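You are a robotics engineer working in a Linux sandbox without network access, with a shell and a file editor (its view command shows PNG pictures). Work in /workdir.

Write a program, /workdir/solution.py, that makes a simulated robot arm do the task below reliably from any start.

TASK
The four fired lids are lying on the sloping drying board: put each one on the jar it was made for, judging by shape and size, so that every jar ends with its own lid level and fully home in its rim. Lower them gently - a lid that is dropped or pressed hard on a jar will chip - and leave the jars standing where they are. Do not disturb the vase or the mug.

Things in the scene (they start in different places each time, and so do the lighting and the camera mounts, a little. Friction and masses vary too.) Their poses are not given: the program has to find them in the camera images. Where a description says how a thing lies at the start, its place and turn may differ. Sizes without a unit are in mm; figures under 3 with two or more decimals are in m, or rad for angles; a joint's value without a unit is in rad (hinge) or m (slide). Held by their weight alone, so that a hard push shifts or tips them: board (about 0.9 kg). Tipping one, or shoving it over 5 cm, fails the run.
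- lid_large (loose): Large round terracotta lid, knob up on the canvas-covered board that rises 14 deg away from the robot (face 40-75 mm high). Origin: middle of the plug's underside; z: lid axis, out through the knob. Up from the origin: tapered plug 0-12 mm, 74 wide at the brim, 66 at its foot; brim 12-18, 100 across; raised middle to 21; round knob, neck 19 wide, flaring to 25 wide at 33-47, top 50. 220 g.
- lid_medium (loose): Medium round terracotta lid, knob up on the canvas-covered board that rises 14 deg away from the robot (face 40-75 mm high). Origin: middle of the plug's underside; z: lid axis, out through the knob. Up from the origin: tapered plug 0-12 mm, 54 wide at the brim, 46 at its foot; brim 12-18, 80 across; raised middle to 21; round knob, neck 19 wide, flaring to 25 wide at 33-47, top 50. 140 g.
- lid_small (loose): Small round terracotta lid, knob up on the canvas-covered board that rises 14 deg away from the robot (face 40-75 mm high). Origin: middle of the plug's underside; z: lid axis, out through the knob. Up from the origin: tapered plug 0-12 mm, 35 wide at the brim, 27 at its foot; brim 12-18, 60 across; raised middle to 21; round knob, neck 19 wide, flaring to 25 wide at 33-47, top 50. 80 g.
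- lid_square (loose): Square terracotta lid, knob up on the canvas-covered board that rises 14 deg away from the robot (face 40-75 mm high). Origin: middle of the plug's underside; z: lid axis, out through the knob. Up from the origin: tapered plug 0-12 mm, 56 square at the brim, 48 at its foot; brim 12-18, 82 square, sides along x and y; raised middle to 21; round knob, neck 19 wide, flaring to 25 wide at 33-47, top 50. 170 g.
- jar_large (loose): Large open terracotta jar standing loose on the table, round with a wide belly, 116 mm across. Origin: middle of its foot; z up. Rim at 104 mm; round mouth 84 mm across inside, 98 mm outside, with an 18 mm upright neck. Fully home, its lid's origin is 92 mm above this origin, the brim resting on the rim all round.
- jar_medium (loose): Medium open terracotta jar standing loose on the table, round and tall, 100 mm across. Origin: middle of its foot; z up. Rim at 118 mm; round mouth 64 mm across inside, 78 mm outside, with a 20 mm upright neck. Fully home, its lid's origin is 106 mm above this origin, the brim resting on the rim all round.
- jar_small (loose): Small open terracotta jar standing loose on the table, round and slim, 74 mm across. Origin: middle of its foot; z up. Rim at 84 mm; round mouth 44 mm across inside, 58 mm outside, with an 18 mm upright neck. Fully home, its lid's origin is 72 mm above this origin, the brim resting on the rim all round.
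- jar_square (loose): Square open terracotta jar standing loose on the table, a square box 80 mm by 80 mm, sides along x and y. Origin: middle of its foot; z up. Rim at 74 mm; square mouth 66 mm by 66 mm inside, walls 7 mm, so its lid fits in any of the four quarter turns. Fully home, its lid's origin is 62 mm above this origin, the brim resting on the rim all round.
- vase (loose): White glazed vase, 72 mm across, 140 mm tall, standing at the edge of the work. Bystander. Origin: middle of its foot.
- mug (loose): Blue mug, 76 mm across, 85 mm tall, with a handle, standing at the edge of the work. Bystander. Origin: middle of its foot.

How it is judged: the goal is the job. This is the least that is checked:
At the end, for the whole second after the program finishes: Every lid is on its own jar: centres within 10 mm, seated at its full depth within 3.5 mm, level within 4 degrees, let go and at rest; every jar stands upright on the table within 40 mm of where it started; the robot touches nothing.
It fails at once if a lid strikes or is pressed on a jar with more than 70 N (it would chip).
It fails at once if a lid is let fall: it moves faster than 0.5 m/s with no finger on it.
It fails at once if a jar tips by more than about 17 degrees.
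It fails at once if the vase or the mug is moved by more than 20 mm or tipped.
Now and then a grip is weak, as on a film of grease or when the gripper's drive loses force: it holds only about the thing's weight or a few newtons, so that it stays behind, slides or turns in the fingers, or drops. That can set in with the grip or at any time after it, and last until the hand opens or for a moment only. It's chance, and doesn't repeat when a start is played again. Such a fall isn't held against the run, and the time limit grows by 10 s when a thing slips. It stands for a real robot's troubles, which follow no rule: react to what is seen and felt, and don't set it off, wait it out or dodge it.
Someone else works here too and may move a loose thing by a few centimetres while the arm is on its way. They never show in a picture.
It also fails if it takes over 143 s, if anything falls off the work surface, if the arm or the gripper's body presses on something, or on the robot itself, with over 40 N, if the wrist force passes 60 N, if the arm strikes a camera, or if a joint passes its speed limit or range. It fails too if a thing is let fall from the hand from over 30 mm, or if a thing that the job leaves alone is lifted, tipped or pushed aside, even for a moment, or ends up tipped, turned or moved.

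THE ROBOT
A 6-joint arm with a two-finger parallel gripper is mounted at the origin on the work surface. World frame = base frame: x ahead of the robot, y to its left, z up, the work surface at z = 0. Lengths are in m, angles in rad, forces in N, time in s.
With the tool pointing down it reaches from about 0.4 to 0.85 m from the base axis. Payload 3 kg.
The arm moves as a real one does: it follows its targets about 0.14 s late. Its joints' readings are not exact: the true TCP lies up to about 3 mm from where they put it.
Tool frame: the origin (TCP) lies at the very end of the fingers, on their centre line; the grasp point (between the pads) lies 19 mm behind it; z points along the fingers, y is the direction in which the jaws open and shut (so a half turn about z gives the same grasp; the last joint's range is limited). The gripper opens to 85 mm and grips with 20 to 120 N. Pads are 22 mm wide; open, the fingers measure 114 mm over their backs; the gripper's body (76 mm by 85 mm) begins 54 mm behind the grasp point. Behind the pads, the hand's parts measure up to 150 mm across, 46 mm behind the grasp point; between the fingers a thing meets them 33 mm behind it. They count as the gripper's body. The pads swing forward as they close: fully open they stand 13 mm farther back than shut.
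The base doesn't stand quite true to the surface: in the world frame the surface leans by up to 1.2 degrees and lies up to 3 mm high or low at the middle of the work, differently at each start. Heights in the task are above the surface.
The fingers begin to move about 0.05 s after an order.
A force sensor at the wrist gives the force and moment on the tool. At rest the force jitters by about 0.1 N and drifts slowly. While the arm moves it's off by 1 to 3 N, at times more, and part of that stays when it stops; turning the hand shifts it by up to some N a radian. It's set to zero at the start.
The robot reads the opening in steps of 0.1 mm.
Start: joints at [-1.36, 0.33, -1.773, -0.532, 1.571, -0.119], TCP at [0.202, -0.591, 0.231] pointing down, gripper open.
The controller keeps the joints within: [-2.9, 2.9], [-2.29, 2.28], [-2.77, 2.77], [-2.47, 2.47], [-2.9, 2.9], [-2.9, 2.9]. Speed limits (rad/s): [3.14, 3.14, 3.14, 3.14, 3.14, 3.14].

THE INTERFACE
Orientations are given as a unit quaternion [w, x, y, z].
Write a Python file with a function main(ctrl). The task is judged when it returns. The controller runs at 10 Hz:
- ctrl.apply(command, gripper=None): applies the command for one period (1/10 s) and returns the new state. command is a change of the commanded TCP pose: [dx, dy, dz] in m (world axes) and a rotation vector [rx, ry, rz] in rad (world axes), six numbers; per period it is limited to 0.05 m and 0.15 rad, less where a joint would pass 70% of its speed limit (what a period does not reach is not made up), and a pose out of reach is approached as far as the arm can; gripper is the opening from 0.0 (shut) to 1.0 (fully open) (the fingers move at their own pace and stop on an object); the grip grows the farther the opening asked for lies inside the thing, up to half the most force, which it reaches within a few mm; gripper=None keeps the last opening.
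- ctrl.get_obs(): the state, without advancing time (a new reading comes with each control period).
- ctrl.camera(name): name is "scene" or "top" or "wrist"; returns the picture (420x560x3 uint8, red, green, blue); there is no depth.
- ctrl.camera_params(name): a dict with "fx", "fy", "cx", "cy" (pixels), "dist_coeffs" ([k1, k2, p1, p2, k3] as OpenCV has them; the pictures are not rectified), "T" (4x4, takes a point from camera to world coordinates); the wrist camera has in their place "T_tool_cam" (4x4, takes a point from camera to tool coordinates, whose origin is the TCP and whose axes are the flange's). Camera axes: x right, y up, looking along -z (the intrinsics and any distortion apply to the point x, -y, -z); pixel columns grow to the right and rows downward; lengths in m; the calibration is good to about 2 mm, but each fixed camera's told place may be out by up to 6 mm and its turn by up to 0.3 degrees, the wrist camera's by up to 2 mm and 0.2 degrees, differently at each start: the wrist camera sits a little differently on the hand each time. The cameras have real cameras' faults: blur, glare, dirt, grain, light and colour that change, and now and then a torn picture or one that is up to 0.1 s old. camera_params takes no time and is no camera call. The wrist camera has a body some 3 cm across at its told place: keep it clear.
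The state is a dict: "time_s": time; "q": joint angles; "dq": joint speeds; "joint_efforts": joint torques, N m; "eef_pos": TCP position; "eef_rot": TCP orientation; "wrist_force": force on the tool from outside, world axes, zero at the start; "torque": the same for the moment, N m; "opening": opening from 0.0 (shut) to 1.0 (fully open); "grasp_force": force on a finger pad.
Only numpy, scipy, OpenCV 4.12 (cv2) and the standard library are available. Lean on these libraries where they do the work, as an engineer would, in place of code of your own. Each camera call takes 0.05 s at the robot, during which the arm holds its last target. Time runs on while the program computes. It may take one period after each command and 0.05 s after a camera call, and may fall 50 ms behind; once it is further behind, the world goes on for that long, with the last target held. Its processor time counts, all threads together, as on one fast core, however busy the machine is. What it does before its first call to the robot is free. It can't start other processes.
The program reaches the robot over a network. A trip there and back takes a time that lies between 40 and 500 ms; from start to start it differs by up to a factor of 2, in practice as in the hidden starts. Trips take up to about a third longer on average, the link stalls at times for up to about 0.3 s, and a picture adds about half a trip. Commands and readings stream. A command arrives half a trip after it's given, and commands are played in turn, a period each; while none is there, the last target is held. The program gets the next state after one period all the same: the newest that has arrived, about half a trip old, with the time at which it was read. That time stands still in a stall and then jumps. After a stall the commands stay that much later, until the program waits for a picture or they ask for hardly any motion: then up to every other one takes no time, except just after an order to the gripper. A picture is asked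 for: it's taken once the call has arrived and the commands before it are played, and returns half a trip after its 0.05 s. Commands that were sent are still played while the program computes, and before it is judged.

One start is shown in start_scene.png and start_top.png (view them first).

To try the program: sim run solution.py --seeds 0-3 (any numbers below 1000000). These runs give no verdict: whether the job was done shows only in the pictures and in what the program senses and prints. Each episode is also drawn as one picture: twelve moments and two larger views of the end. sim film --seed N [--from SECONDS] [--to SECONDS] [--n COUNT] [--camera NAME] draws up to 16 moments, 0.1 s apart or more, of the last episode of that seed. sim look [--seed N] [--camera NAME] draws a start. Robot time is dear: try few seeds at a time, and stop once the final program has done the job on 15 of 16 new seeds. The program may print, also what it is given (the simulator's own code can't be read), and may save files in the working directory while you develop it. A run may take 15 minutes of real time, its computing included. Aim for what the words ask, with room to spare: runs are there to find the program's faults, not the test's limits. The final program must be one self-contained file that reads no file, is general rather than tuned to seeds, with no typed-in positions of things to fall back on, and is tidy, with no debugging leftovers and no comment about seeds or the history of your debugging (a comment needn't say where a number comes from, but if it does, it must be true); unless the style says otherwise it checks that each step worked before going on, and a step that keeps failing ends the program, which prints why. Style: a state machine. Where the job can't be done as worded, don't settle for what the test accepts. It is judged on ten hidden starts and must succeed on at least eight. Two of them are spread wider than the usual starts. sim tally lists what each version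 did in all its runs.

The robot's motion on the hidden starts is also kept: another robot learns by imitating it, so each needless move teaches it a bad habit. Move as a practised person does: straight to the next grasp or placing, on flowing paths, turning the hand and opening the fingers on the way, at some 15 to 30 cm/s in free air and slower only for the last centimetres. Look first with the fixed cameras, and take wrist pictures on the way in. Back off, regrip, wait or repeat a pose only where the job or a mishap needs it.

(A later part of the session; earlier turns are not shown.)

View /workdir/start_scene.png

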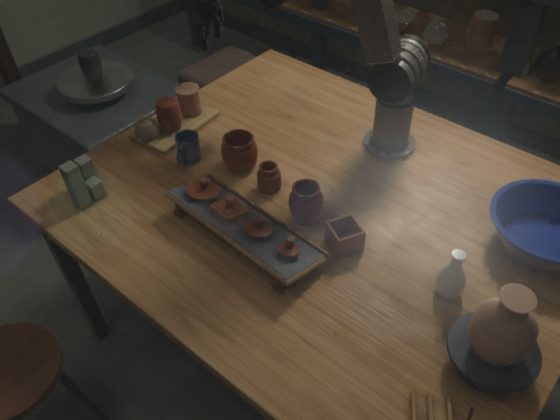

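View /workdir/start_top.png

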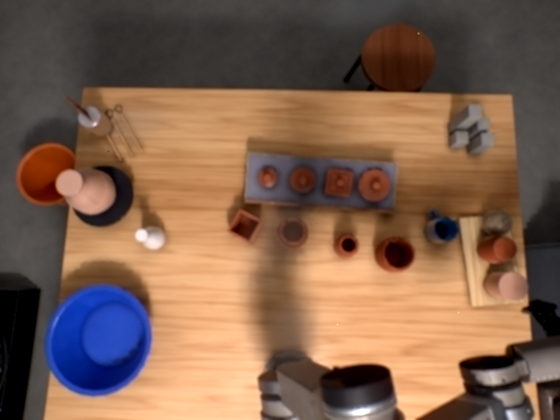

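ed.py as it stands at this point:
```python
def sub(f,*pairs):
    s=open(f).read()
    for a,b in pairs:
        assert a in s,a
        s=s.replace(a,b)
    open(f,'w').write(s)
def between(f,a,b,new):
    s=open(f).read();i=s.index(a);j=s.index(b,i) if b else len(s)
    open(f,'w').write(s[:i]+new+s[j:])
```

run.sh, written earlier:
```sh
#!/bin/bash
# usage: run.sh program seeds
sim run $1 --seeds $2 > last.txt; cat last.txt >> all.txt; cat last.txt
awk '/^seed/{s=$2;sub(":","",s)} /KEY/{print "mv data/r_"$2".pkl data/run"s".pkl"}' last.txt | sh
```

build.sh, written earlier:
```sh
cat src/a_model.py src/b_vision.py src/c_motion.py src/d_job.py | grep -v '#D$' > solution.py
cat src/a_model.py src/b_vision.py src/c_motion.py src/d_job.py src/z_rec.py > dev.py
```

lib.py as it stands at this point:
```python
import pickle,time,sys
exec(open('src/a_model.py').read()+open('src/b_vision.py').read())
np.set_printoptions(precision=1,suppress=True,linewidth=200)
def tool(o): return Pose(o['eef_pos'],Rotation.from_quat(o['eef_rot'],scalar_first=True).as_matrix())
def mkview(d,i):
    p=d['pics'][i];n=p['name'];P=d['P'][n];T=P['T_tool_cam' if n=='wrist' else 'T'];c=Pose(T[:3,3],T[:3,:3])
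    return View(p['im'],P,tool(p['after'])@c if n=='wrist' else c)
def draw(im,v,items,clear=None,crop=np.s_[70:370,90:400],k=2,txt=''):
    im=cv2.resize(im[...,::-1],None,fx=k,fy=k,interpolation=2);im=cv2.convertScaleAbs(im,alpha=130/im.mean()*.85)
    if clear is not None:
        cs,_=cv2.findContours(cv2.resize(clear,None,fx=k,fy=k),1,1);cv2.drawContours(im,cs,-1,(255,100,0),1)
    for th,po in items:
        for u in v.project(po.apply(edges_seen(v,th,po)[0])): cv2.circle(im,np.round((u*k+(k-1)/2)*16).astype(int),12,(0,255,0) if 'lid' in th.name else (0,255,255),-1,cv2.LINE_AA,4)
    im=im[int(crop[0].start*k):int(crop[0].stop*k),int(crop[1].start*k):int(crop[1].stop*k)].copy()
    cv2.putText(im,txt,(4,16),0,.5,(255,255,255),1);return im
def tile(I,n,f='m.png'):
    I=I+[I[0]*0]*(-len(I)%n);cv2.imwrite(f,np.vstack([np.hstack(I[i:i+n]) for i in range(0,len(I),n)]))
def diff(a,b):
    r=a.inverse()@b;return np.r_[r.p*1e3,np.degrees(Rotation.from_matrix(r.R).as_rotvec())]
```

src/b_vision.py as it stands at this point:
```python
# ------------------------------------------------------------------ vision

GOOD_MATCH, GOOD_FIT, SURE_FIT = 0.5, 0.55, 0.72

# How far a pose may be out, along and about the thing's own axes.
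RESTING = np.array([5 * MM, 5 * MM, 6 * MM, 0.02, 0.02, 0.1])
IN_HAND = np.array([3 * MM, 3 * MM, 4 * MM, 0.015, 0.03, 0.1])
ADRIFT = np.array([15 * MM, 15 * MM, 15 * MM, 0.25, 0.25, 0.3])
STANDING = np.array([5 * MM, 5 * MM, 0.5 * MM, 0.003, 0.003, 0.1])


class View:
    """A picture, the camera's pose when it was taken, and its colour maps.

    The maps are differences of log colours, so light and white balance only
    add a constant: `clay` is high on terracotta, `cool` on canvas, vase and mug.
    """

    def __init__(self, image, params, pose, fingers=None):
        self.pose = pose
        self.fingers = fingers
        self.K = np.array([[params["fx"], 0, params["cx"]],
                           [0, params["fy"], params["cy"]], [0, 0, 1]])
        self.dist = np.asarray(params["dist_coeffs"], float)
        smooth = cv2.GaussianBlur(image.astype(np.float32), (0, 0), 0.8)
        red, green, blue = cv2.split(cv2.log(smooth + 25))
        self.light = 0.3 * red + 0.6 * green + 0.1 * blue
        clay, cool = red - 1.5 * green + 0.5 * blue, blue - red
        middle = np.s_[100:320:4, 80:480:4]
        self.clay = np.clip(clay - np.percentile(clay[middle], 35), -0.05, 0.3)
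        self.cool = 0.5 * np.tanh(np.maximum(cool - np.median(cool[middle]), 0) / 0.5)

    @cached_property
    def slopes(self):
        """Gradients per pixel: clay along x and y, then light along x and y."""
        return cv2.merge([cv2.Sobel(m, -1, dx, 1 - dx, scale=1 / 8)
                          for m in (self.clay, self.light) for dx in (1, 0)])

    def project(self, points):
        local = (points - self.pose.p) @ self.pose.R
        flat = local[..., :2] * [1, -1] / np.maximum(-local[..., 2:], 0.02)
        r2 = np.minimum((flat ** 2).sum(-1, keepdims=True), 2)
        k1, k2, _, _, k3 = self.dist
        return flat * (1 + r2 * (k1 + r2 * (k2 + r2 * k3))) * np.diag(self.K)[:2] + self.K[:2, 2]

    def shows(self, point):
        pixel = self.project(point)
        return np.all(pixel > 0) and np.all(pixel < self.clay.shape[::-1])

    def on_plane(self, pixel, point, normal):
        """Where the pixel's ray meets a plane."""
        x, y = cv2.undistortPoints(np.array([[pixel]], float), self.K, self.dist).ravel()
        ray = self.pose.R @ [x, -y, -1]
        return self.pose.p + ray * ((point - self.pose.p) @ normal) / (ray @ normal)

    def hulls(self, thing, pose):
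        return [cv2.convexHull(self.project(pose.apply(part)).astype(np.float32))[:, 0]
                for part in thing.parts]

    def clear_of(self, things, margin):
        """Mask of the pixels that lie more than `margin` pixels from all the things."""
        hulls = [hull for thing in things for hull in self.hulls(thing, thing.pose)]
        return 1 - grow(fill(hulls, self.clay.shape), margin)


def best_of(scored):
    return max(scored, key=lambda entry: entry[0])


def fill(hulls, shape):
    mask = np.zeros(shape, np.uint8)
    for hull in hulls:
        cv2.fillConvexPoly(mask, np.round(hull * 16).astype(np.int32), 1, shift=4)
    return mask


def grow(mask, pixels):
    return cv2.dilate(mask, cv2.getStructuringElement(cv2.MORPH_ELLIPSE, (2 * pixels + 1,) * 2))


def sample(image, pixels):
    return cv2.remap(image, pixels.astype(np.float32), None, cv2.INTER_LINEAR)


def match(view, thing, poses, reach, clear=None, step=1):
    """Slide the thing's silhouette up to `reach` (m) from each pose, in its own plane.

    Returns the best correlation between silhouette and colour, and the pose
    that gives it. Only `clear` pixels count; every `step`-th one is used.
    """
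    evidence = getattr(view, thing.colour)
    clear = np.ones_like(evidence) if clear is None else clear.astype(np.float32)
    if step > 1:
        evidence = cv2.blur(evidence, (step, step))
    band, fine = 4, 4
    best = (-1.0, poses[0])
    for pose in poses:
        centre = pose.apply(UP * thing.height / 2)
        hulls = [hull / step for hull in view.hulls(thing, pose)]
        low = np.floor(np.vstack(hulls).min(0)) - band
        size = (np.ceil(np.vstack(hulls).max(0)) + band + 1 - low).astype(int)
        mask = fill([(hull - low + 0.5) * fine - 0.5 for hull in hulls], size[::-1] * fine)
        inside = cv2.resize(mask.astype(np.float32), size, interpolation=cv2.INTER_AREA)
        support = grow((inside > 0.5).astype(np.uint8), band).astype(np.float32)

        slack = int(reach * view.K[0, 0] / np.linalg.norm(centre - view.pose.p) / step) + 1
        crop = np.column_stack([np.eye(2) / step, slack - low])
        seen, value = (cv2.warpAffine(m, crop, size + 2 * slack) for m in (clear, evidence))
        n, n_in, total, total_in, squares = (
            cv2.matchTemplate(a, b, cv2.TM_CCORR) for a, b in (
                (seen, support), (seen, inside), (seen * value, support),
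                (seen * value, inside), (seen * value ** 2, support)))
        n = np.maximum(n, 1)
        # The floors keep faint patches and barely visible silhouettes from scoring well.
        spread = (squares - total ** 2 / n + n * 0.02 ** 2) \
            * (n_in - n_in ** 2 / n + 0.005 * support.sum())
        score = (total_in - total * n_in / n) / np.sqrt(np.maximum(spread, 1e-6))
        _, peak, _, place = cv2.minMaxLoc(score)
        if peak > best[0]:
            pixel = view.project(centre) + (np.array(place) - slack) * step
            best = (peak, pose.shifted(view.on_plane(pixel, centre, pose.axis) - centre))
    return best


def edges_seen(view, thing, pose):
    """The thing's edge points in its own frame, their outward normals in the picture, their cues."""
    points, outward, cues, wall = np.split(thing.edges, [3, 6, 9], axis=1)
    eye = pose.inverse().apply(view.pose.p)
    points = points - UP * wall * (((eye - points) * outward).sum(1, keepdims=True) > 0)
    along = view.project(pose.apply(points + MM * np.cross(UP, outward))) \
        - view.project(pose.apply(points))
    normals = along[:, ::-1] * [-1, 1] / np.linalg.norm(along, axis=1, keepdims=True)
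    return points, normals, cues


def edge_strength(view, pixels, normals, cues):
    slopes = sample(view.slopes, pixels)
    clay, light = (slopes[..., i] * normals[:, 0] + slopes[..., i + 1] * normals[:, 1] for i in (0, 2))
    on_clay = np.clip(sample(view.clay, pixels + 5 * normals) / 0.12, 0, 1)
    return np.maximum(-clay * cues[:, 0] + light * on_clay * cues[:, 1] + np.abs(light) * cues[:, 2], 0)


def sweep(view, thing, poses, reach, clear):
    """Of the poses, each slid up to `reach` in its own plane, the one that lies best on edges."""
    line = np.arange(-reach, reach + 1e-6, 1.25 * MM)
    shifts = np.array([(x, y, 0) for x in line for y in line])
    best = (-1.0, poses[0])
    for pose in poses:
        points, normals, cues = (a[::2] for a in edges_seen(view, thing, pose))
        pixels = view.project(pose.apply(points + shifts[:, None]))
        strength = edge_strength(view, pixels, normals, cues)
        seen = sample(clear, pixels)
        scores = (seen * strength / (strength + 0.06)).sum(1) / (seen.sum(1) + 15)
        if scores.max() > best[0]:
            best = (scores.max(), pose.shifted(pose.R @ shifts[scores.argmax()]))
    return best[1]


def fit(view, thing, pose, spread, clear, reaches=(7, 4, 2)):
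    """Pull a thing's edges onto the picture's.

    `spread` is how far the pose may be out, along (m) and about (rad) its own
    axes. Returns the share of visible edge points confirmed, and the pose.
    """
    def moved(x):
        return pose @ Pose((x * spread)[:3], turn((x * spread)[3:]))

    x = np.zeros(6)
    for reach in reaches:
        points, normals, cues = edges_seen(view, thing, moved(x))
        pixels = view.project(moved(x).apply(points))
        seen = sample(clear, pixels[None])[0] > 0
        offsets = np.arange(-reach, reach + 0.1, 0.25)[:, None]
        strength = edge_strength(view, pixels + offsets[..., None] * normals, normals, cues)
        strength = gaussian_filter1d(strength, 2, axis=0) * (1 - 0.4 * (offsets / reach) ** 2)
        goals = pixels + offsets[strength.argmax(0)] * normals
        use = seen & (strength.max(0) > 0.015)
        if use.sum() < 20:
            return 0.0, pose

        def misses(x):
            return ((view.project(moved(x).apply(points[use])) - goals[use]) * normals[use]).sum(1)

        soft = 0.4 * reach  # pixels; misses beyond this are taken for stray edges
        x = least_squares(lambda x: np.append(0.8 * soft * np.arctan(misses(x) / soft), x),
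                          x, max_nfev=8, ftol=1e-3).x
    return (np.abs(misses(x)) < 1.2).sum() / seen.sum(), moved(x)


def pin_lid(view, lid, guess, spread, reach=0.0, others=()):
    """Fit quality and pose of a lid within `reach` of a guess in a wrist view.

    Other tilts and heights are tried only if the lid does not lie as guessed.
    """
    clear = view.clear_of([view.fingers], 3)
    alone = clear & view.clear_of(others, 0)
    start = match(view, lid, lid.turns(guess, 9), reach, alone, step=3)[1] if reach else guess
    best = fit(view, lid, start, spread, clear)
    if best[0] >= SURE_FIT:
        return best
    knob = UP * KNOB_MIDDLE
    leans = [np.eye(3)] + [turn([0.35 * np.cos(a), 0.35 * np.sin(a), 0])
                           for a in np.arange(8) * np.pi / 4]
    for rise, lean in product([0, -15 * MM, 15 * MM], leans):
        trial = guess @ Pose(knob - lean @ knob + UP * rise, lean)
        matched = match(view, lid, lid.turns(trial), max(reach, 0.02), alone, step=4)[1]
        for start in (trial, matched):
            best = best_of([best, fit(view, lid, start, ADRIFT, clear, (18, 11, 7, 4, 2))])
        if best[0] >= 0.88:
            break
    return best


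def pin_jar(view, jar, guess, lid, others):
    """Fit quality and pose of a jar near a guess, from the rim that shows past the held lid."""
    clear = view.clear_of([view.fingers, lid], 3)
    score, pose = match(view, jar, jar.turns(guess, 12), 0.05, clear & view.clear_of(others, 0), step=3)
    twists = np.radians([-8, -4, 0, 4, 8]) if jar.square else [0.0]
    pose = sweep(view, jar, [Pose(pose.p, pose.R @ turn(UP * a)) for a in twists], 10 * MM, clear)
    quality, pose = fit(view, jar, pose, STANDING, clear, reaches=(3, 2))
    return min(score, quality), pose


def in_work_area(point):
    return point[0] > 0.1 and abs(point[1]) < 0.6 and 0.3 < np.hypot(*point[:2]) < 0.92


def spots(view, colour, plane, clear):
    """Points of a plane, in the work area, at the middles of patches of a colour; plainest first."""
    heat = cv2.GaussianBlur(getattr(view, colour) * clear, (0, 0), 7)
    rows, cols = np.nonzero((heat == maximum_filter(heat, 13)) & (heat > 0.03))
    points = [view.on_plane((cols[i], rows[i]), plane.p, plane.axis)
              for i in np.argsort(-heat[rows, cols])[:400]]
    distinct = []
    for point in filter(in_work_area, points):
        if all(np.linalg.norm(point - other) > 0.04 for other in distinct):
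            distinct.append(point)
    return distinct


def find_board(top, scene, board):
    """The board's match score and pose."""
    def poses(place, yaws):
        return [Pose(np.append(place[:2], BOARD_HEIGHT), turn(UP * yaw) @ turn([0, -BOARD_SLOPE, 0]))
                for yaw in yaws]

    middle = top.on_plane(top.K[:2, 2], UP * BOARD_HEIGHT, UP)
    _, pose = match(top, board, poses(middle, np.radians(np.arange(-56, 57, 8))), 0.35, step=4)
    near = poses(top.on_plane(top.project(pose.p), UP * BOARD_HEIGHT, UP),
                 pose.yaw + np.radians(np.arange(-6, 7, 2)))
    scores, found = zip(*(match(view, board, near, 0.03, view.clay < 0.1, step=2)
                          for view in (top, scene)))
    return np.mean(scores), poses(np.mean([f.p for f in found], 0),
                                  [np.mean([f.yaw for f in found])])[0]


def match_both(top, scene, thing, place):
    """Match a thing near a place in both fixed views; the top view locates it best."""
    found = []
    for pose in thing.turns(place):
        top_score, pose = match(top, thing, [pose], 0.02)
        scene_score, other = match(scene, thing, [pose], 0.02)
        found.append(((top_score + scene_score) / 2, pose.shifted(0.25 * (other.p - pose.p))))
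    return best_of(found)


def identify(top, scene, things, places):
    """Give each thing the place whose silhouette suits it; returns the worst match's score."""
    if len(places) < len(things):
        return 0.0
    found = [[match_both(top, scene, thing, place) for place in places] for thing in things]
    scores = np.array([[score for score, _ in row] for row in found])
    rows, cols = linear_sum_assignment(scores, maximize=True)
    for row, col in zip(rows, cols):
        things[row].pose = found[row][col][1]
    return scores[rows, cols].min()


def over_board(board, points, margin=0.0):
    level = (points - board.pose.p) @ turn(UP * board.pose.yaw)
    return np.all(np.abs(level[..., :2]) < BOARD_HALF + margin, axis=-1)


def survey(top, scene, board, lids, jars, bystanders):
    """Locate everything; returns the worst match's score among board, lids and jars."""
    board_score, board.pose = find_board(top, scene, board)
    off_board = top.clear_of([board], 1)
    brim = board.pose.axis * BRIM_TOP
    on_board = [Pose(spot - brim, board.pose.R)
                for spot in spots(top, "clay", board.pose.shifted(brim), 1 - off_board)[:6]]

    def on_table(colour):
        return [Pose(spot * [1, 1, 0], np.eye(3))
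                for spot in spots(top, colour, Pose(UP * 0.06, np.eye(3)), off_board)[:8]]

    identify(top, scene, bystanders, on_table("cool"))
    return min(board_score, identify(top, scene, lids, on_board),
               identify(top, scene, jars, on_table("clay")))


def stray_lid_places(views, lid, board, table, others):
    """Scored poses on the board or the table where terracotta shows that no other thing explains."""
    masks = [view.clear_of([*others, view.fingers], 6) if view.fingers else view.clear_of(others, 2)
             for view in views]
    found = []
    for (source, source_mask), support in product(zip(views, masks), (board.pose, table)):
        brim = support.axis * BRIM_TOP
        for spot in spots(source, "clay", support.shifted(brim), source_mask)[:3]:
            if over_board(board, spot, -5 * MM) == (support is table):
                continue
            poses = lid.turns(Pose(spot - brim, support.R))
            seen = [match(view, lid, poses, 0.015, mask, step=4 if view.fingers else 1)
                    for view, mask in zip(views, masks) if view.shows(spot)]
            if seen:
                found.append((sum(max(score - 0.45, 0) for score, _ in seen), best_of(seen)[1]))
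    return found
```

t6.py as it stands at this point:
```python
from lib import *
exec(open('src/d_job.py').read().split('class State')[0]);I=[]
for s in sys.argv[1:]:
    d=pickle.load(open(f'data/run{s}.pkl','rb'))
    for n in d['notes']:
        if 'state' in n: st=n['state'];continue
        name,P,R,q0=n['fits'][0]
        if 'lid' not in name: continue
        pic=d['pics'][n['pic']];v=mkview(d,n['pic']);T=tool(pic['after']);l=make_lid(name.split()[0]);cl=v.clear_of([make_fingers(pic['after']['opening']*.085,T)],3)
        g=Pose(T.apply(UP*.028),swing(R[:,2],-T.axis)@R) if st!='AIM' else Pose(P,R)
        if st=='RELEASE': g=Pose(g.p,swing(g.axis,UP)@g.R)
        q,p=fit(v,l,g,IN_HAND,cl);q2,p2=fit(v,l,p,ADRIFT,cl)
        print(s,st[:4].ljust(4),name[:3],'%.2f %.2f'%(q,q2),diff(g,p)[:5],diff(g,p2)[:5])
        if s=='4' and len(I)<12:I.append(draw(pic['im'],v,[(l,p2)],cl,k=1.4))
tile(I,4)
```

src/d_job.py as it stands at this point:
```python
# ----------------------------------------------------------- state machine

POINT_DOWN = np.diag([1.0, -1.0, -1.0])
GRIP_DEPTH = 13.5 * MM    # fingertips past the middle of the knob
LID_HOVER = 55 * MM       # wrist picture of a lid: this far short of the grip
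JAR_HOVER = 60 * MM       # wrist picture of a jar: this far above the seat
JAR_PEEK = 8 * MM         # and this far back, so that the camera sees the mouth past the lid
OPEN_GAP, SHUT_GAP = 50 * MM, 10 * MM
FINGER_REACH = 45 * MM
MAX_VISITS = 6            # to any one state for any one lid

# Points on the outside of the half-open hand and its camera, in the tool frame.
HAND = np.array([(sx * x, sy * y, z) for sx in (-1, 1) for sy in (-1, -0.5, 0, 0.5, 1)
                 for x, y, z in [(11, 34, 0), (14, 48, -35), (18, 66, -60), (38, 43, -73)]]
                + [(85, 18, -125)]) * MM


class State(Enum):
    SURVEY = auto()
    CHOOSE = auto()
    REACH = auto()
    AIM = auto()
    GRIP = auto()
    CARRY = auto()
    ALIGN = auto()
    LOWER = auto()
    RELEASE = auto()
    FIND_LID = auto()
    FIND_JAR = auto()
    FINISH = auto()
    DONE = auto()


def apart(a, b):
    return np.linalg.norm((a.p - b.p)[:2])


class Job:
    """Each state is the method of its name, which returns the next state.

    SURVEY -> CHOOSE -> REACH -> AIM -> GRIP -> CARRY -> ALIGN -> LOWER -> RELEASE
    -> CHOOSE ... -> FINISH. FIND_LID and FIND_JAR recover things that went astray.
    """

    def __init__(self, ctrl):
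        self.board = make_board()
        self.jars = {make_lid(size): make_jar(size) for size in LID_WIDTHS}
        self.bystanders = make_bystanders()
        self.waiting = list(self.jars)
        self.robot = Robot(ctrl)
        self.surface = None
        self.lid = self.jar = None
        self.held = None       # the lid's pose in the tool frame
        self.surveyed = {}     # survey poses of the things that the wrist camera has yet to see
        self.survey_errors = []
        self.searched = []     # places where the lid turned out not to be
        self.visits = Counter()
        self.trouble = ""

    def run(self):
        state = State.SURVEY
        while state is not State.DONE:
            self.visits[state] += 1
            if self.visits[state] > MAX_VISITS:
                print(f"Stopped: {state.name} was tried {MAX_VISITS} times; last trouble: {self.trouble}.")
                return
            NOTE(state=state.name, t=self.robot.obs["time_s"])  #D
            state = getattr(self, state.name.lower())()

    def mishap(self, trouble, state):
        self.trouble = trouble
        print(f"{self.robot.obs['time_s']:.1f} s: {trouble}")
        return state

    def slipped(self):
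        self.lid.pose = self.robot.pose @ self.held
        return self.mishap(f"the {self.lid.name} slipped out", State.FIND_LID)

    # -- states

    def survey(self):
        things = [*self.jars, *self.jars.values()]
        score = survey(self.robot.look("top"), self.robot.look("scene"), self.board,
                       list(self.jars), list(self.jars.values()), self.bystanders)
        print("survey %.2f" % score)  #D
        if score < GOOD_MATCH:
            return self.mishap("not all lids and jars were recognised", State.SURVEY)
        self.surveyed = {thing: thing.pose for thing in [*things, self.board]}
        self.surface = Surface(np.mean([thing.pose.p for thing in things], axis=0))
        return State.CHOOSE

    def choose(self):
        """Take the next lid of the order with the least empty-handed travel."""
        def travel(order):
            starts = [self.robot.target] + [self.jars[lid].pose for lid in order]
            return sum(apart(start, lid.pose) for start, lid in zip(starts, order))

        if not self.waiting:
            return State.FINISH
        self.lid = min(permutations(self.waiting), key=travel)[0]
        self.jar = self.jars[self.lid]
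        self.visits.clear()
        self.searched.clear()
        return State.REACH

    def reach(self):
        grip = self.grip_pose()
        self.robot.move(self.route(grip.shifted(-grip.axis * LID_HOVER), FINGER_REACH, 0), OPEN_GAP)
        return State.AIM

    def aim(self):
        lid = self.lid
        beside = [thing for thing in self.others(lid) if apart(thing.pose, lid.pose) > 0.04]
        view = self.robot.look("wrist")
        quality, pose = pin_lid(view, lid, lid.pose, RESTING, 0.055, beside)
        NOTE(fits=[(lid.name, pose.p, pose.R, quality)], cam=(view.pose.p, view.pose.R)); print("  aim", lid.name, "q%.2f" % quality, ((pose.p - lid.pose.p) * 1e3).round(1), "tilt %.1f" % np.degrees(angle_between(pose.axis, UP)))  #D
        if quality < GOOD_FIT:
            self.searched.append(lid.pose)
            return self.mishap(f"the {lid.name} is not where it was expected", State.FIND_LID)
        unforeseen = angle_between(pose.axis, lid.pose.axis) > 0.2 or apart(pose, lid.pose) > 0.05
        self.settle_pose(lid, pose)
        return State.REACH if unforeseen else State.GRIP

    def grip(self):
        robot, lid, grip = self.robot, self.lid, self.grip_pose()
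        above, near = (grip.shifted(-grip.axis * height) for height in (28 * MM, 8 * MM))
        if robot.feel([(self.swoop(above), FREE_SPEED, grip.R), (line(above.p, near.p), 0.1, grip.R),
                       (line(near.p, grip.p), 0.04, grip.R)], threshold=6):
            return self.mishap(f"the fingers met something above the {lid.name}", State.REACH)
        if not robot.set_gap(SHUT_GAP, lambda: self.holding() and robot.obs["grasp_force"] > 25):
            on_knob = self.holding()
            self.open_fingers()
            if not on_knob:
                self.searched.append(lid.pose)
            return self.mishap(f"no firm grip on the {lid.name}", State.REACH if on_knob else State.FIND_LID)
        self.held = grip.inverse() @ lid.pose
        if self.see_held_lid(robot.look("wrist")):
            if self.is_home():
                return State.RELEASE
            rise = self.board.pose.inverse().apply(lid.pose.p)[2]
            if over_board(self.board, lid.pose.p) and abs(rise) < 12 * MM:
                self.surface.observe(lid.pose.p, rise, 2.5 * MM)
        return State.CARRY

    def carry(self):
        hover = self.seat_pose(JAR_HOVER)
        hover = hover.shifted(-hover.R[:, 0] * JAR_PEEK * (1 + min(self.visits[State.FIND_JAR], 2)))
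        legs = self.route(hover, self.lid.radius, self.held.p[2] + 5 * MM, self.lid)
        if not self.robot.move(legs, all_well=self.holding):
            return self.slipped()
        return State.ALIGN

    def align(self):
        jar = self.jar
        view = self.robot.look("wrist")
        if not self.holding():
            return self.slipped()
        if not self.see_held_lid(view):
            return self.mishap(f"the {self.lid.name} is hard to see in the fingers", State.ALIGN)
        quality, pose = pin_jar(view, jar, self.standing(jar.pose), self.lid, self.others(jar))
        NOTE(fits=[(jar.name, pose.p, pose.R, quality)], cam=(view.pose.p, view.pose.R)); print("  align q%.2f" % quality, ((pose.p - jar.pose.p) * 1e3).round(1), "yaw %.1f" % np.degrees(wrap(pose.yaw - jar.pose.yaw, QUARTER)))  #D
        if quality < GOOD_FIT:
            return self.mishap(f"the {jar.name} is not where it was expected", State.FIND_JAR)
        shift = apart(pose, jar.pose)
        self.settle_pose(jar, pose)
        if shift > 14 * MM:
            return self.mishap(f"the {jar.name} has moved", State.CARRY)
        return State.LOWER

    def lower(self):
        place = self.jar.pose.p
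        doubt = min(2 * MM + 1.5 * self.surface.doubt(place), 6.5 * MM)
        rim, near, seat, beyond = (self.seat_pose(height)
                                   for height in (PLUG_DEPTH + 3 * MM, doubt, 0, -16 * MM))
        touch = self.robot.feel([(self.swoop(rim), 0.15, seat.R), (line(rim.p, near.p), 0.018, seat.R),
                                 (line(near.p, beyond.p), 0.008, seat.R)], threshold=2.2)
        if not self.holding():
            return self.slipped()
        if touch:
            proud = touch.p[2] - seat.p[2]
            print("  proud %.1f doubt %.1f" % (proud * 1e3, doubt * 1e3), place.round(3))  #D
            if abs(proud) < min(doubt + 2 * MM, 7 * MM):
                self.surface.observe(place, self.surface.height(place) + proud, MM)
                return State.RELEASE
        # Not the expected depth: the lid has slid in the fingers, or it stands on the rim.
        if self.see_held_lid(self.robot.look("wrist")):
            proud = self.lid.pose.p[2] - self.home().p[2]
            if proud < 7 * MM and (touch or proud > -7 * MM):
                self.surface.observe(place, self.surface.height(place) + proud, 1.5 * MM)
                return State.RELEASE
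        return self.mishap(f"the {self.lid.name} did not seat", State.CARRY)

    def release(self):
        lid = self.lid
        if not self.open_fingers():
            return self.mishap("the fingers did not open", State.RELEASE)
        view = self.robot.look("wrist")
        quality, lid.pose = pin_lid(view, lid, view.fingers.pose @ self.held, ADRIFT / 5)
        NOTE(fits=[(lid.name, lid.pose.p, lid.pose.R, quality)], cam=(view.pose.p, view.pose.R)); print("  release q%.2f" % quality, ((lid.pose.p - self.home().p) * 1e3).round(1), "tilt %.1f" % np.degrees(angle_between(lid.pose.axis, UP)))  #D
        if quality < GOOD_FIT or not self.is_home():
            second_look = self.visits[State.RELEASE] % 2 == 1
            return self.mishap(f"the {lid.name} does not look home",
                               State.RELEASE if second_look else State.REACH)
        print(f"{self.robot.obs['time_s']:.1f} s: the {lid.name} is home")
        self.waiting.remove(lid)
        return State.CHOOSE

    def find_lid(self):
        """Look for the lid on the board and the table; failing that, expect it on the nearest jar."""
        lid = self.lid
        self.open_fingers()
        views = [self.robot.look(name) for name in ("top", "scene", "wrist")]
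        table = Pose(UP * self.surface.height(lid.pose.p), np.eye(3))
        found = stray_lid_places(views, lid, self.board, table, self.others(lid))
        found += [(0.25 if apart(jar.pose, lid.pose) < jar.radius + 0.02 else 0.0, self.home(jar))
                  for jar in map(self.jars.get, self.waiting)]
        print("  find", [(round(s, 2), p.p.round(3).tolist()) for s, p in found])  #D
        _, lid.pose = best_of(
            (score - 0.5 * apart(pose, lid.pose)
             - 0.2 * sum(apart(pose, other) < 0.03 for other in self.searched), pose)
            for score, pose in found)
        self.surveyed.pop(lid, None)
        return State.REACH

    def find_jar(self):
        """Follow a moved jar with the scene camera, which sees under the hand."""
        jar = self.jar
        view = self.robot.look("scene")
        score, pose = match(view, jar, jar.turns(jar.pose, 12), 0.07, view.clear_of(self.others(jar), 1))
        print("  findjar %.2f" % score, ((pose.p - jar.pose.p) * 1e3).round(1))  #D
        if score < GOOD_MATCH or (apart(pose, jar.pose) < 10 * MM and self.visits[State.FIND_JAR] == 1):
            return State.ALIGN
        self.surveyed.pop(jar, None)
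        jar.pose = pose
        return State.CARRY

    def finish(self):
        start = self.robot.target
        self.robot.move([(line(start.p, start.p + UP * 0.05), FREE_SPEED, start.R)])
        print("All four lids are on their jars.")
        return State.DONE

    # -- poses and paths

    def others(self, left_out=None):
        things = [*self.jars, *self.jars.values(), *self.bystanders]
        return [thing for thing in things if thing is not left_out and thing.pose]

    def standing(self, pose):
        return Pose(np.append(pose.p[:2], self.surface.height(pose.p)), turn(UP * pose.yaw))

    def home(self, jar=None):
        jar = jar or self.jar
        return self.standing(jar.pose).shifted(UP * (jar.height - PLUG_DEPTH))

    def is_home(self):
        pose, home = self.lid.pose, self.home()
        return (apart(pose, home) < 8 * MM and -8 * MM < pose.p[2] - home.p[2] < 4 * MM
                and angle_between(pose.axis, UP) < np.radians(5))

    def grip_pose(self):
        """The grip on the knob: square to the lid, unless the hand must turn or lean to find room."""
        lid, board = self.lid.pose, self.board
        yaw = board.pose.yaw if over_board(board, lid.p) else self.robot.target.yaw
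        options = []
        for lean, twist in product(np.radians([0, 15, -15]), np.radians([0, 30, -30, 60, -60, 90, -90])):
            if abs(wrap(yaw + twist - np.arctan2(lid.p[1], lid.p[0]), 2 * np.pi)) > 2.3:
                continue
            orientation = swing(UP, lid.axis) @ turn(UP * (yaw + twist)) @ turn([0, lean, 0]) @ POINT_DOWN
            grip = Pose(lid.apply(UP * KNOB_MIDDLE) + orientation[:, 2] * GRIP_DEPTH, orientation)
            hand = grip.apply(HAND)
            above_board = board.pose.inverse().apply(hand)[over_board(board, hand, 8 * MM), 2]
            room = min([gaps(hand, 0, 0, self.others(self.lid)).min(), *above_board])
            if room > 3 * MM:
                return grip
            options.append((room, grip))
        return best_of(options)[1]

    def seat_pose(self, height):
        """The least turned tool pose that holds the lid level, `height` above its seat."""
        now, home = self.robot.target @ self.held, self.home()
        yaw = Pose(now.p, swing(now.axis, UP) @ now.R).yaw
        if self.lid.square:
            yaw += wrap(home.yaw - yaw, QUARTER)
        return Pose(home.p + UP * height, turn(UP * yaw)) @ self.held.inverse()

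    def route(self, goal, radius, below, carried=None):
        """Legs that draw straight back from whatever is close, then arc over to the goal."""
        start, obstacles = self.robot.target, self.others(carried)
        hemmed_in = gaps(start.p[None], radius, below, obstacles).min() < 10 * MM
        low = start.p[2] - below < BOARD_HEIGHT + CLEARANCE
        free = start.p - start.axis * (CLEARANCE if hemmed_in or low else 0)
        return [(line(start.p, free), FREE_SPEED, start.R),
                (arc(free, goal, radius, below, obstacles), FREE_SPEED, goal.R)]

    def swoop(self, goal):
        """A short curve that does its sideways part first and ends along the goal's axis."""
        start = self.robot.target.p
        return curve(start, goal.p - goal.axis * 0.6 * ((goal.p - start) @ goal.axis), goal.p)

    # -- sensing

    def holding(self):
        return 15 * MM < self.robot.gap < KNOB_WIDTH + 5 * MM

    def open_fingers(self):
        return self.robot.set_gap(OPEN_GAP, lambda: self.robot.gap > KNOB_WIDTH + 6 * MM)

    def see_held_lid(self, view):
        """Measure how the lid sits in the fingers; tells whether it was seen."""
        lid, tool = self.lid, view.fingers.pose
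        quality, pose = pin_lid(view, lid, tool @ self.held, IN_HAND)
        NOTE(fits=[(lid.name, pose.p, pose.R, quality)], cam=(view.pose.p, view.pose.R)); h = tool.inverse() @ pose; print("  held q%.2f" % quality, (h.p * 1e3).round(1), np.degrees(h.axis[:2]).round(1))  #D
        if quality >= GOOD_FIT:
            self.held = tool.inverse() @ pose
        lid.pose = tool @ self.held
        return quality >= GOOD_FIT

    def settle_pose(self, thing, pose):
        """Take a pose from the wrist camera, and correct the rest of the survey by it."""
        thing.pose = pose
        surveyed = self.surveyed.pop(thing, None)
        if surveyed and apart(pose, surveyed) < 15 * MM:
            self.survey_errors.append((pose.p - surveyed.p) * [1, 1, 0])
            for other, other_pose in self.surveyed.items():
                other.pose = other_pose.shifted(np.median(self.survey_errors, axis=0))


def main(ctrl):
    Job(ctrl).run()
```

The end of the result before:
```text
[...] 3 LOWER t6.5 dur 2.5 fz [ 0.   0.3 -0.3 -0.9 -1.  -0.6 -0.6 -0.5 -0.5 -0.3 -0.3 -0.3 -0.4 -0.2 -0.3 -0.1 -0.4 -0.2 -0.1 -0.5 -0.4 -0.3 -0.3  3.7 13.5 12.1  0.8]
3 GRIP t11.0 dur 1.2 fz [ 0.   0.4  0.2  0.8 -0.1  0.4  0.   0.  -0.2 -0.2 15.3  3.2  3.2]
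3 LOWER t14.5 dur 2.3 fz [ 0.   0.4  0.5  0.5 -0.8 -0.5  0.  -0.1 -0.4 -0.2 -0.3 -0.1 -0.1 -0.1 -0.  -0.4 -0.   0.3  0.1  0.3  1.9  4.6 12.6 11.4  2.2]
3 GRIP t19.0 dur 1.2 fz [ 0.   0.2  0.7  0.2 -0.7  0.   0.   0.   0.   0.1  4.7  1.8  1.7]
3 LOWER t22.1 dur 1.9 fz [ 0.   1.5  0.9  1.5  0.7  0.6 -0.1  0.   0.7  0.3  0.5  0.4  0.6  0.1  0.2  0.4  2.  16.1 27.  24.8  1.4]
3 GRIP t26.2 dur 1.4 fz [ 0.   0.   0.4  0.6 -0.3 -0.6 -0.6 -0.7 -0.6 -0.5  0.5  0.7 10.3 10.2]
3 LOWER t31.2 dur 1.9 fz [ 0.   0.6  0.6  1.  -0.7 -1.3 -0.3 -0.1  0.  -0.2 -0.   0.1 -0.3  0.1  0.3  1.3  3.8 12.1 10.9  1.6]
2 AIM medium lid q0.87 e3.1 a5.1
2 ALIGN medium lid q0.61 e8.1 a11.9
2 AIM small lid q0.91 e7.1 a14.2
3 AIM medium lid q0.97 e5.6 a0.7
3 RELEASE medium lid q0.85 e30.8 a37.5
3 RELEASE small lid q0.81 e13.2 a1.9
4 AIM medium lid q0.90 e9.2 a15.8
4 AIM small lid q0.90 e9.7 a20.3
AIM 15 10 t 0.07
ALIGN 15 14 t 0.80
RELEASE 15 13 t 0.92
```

```bash
cd /workdir; python3 - <<'E'
from ed import *
sub('src/b_vision.py',("reach=0.0, others=()):","reach=0.0, others=(), enough=SURE_FIT):"),("    if best[0] >= SURE_FIT:","    if best[0] >= enough:"),("best[0] >= 0.88","best[0] >= max(enough, 0.88)"),
("Other tilts and heights are tried only if the lid does not lie as guessed.","Other tilts and heights are tried only while the quality is not `enough`."),
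("            best = best_of([best, fit(view, lid, start, ADRIFT, clear, (18, 11, 7, 4, 2))])\n","""            rival = fit(view, lid, start, ADRIFT, clear, (18, 11, 7, 4, 2))
            if rival[0] > best[0] + 0.025:
                best = rival
"""))
sub('src/d_job.py',("0.055, beside)","0.055, beside,\n                                0.94 if self.visits[State.FIND_LID] else SURE_FIT)"),("0.008, seat.R","0.007, seat.R"))
E
sh build.sh; ./run.sh dev.py 5-10 | grep -v -e KEY -e drawn -e 'is home'
```

```text
seed 5: ran (37.34 s, 0.77 s of it while the program computed)
  peaks (forces smoothed over 0.04 s; joint_speed as a share of its limit): {'wrist_N': 14.64, 'joint_speed': 0.34}
  printed:
    survey 0.83
      aim small lid q0.99 [ 5.7  3.2 -9.8] tilt 14.8
      held q0.92 [-1.3 -0.7 24.6] [2.1 0.4]
      held q0.87 [-1.2 -0.7 24.7] [2.  0.4]
      align q0.86 [-3.7  0.2 -0. ] yaw 0.0
      proud -0.2 doubt 6.5 [ 0.442  0.231 -0.   ]
      release q0.78 [-0.4  0.5 -4.1] tilt 2.1
      aim large lid q0.87 [-1.3  3.2 -1.1] tilt 14.7
      held q0.96 [-0.4 -0.4 29.1] [-0.1  0.1]
      held q0.85 [-0.4 -0.6 29.7] [ 0.1 -0. ]
      align q0.78 [ 1.3 -2.5 -2.7] yaw 0.0
      proud -5.8 doubt 4.9 [ 0.481 -0.132 -0.003]
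      release q0.86 [-0.1  0.3 -2.3] tilt 1.1
      aim square lid q0.96 [ 2.   2.2 -1.5] tilt 13.4
      held q0.94 [-0.5 -1.  28.9] [-0.5  0.2]
      held q0.86 [-0.5 -1.  29.6] [-1.1  0.3]
      align q0.66 [-1.1  0.8 -4.4] yaw 6.6
      proud -0.5 doubt 3.1 [ 0.453  0.024 -0.004]
      release q0.86 [ 0.5  0.3 -0.9] tilt 1.7
      aim medium lid q0.96 [ 2.6 -1.5 -6.2] tilt 14.7
      held q0.91 [-1.  -0.4 26.7] [-0.6  0.2]
      held q0.88 [-1.3 -0.6 28.2] [-0.5  0.2]
      align q0.86 [  0.4  -3.7 -12.1] yaw -0.0
      proud 0.4 doubt 4.7 [ 0.369 -0.348 -0.012]
      release q0.81 [ 0.2 -0.5 -0.9] tilt 1.2
    All four lids are on their jars.
seed 6: ran (22.99 s, 1.15 s of it while the program computed)
  peaks (forces smoothed over 0.04 s; joint_speed as a share of its limit): {'wrist_N': 37.55, 'joint_speed': 0.29}
  printed:
    survey 0.76
      aim square lid q0.90 [-4.6  2.   0. ] tilt 12.8
      held q0.94 [ 1.  -0.1 30.1] [-0.6  0. ]
      held q0.85 [ 0.4 -0.3 31. ] [-0.4 -0.2]
      align q0.74 [9.7 1.1 0.4] yaw -2.3
      proud 9.2 doubt 6.5 [0.368 0.296 0.   ]
      held q0.82 [ 2.4  0.1 29.2] [-1.2 -0.7]
    10.3 s: the square lid did not seat
      held q0.88 [ 0.5 -0.2 31.1] [-1.  -0.4]
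      align q0.77 [ 0.6  0.2 -0. ] yaw 0.1
      proud 13.7 doubt 6.5 [0.369 0.296 0.   ]
      held q0.97 [ 2.6 -0.  30.1] [-2.6 -0.5]
    12.5 s: the square lid did not seat
      held q0.76 [ 0.5 -0.2 31.3] [-1.7 -0.1]
      align q0.77 [-0.4  0.2 -0. ] yaw 0.0
      proud 13.9 doubt 6.5 [0.368 0.296 0.   ]
      held q0.85 [ 3.  -0.  30.1] [-3.1 -0.3]
    14.6 s: the square lid did not seat
      held q0.90 [ 0.7 -0.2 31.1] [-1.9 -0.1]
      align q0.76 [ 0.5 -1.6  0.1] yaw -0.0
      proud 14.3 doubt 6.5 [0.369 0.294 0.001]
      held q0.93 [ 2.9 -0.1 30.8] [-3.7 -0.2]
    16.8 s: the square lid did not seat
      held q0.90 [ 0.9 -0.2 31.1] [-1.8  0.1]
      align q0.77 [ 0.5  1.3 -0. ] yaw -0.3
      proud 12.9 doubt 6.5 [0.369 0.296 0.   ]
      held q0.90 [ 3.3 -0.2 28.3] [-1.5 -0.1]
    19.1 s: the square lid did not seat
      held q0.93 [ 2.1 -0.1 31. ] [-2.7 -0.4]
      align q0.75 [ 0.7 -9.  -0.2] yaw 0.6
      proud 10.0 doubt 6.5 [0.37  0.287 0.   ]
      held q0.78 [ 3.2 -0.7 28.1] [-4.5 -0.1]
    21.7 s: the square lid did not seat
    Stopped: CARRY was tried 6 times; last trouble: the square lid did not seat.
seed 7: ran (39.66 s, 1.93 s of it while the program computed)
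  peaks (forces smoothed over 0.04 s; joint_speed as a share of its limit): {'wrist_N': 11.17, 'joint_speed': 0.35}
  printed:
    survey 0.75
      aim large lid q0.96 [ 3.8  1.5 -4. ] tilt 13.9
      held q0.94 [-0.2 -1.8 28.5] [-0.5 -0.1]
      held q0.88 [-0.1 -1.8 29. ] [-0.8 -0.2]
      align q0.87 [-1.6 -3.4 -2.7] yaw 0.0
      proud -6.5 doubt 6.5 [ 0.376 -0.321 -0.003]
      release q0.77 [ 0.4 -0.4 -0.8] tilt 1.8
      aim square lid q0.95 [0.3 1.  0.7] tilt 13.2
      held q0.94 [ 1.6 -1.5 29.9] [-1.1  0.5]
    14.4 s: the square lid slipped out
      find [(0.82, [0.63, -0.13, 0.054]), (0.87, [0.637, -0.132, 0.056]), (0, [0.487, 0.592, -0.003]), (0.04, [0.204, 0.6, -0.003]), (0.6, [0.639, -0.133, 0.057]), (0.58, [0.627, -0.13, 0.054]), (0.0, [0.464, -0.047, 0.103]), (0.0, [0.457, 0.317, 0.075]), (0.0, [0.433, -0.175, 0.056])]
      aim square lid q0.97 [ 1.5  1.1 -0.4] tilt 13.1
      held q0.91 [-0.3 -1.6 28.7] [-1.3  0.5]
      held q0.94 [-0.5 -1.7 29.4] [-1.5  0.7]
      align q0.86 [-0.8 -0.9 -5.7] yaw 0.0
      proud 1.2 doubt 3.6 [ 0.433 -0.176 -0.006]
      release q0.93 [ 0.3  0.  -0.5] tilt 0.7
      aim medium lid q0.94 [ 1.1  3.7 -0.5] tilt 14.1
      held q0.94 [-0.5 -1.8 28.7] [-0.3  0. ]
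      held q0.91 [-0.6 -1.8 29.3] [-0.6  0.1]
      align q0.81 [-3.9 -2.5 -2.5] yaw 0.0
      proud -1.5 doubt 3.9 [ 0.46  -0.049 -0.002]
      release q0.82 [ 0.8  0.  -1.5] tilt 1.6
      aim small lid q0.95 [1.8 1.5 0.3] tilt 14.3
      held q0.87 [-0.9 -1.1 26.4] [ 2.4 -0.2]
      held q0.80 [-0.3 -0.9 25.2] [ 1.6 -0. ]
      align q0.77 [-2.2 -1.8  1.8] yaw -0.0
      proud 3.3 doubt 5.4 [0.454 0.315 0.002]
      release q0.82 [16.2  1.3 26.5] tilt 44.3
    36.4 s: the small lid does not look home
      release q0.72 [-0.4  0.8 -4.6] tilt 2.0
    All four lids are on their jars.
seed 8: ran (36.45 s, 0.72 s of it while the program computed)
  peaks (forces smoothed over 0.04 s; joint_speed as a share of its limit): {'wrist_N': 14.58, 'joint_speed': 0.43}
  printed:
    survey 0.53
      aim square lid q0.97 [-2.3  0.5 -1.6] tilt 13.6
      held q0.95 [ 0.2 -1.1 29.3] [-0.2 -0.3]
      held q0.89 [ 0.  -1.3 30.2] [-0.5 -0.2]
      align q0.80 [ 0.1  1.8 -1.5] yaw 0.3
      proud -1.5 doubt 5.5 [ 0.418  0.1   -0.001]
      release q0.93 [ 1.2 -0.6 -0. ] tilt 0.9
      aim large lid q0.95 [-0.2  2.7 -2.9] tilt 13.8
      held q0.94 [-0.1 -1.4 28.5] [-0.2 -0.3]
      held q0.87 [-0.2 -1.5 29.3] [-0.5 -0.3]
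      align q0.82 [-1.9 -8.6 -3.3] yaw 0.0
      proud -0.4 doubt 5.0 [ 0.426  0.271 -0.003]
      release q0.80 [ 1.1 -0.   0. ] tilt 1.4
      aim small lid q0.98 [ 0.6  2.4 -5.1] tilt 14.1
      held q0.82 [-1.7 -1.  24.2] [ 2.  -0.1]
      held q0.80 [-2.  -1.  24.2] [2.5 0.1]
      align q0.80 [ 2.8 -0.2 -2. ] yaw -0.4
      proud 2.1 doubt 5.3 [ 0.431 -0.187 -0.002]
      release q0.76 [ 0.4  0.1 -4. ] tilt 1.2
      aim medium lid q0.92 [ 1.9  1.  -2.1] tilt 14.2
      held q0.93 [-0.6 -2.3 28.8] [-0.   0.4]
      held q0.85 [-0.6 -2.3 29.4] [-0.3  0.6]
      align q0.82 [3.5 2.3 0.2] yaw 0.4
      proud -3.5 doubt 3.9 [ 0.548 -0.274  0.   ]
      release q0.84 [-0.   0.  -3.5] tilt 0.4
    All four lids are on their jars.
seed 9: ran (36.49 s, 0.8 s of it while the program computed)
  peaks (forces smoothed over 0.04 s; joint_speed as a share of its limit): {'wrist_N': 13.88, 'joint_speed': 0.37}
  printed:
    survey 0.82
      aim medium lid q0.96 [-3.5 -1.9 -5.4] tilt 13.8
      held q0.95 [-0.6 -0.  27.9] [-0.2  0.1]
      held q0.81 [-0.3 -0.1 27.7] [-1.3 -0. ]
      align q0.80 [-0.8 -0.8 -2.5] yaw -0.0
      proud 0.1 doubt 5.7 [ 0.516 -0.134 -0.003]
      release q0.84 [ 0.2 -0.1 -1.4] tilt 1.8
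      aim square lid q0.97 [-1.2 -1.8 -3.5] tilt 13.9
      held q0.92 [-0.7  0.1 28.6] [-0.2  0.1]
      held q0.95 [-0.8 -0.  29.1] [-0.7  0.2]
      align q0.65 [-2.   8.2 -2.2] yaw -3.4
      proud 2.1 doubt 4.3 [ 0.504  0.003 -0.002]
      release q0.90 [1.7 0.3 0.1] tilt 2.6
      aim small lid q0.97 [ 0.3  0.2 -8.3] tilt 14.4
      held q0.90 [-0.8 -0.1 25.4] [1.8 0.3]
      held q0.93 [-0.6 -0.2 25.3] [1.7 0.4]
      align q0.72 [-0.8  0.3 -0.2] yaw -0.0
      proud -2.9 doubt 4.4 [ 0.496  0.15  -0.   ]
      release q0.73 [ 0.1  0.7 -3.8] tilt 1.1
      aim large lid q0.97 [-1.4  1.9 -7.8] tilt 13.8
      held q0.96 [ 0.1 -0.1 28.8] [ 0.1 -0.1]
      held q0.90 [ 0.1 -0.2 29. ] [-0.3 -0.1]
      align q0.79 [ 3.9 -1.5 -1.4] yaw 0.0
      proud -1.3 doubt 4.1 [ 0.574 -0.304 -0.001]
      release q0.84 [ 0.3 -0.8 -1.6] tilt 0.8
    All four lids are on their jars.
seed 10: ran (36.61 s, 0.84 s of it while the program computed)
  peaks (forces smoothed over 0.04 s; joint_speed as a share of its limit): {'wrist_N': 37.49, 'joint_speed': 0.48}
  printed:
    survey 0.81
      aim small lid q0.96 [-3.4 -1.2 -4.6] tilt 14.1
      held q0.92 [-0.3 -1.9 24.8] [1.2 0.2]
      held q0.89 [-0.5 -2.  25.5] [1.7 0.3]
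      align q0.77 [-0.5  1.5 -1.3] yaw 0.0
      proud 2.0 doubt 6.0 [ 0.52   0.304 -0.001]
      release q0.81 [-0.9  1.1 -5.7] tilt 0.7
      aim large lid q0.95 [-1.4  3.  -3.8] tilt 13.7
      held q0.94 [-0.3 -1.4 28.7] [-0.  -0.4]
      held q0.91 [-0.4 -1.4 29.1] [-0.3 -0.8]
      align q0.74 [ 1.8 -3.  -0.2] yaw -0.0
      proud -1.3 doubt 5.1 [ 0.417  0.065 -0.   ]
      release q0.79 [ 1.3  0.3 -0.7] tilt 1.1
      aim square lid q0.92 [ 3.7  2.3 -2.8] tilt 12.1
      held q0.88 [-1.  -1.9 29.1] [-0.8  0.9]
      held q0.86 [-1.5 -2.1 30.3] [-2.1  0.8]
      align q0.87 [ 5.4 -0.8 -3.5] yaw -6.1
      proud 0.2 doubt 4.6 [ 0.393 -0.185 -0.004]
      release q0.93 [ 1.5 -1.7  0.2] tilt 0.7
      aim medium lid q0.95 [ 2.9 -0.1 -4.3] tilt 13.1
      held q0.92 [-0.4 -2.3 27.6] [-1.4  0.1]
      held q0.85 [-0.4 -2.6 29. ] [-1.9  0.7]
      align q0.87 [ 1.7 -0.9 -5.5] yaw -0.1
      proud -0.5 doubt 4.0 [ 0.526 -0.277 -0.005]
      release q0.83 [ 1.2 -0.9 -0.3] tilt 0.9
    All four lids are on their jars.
6 run
```

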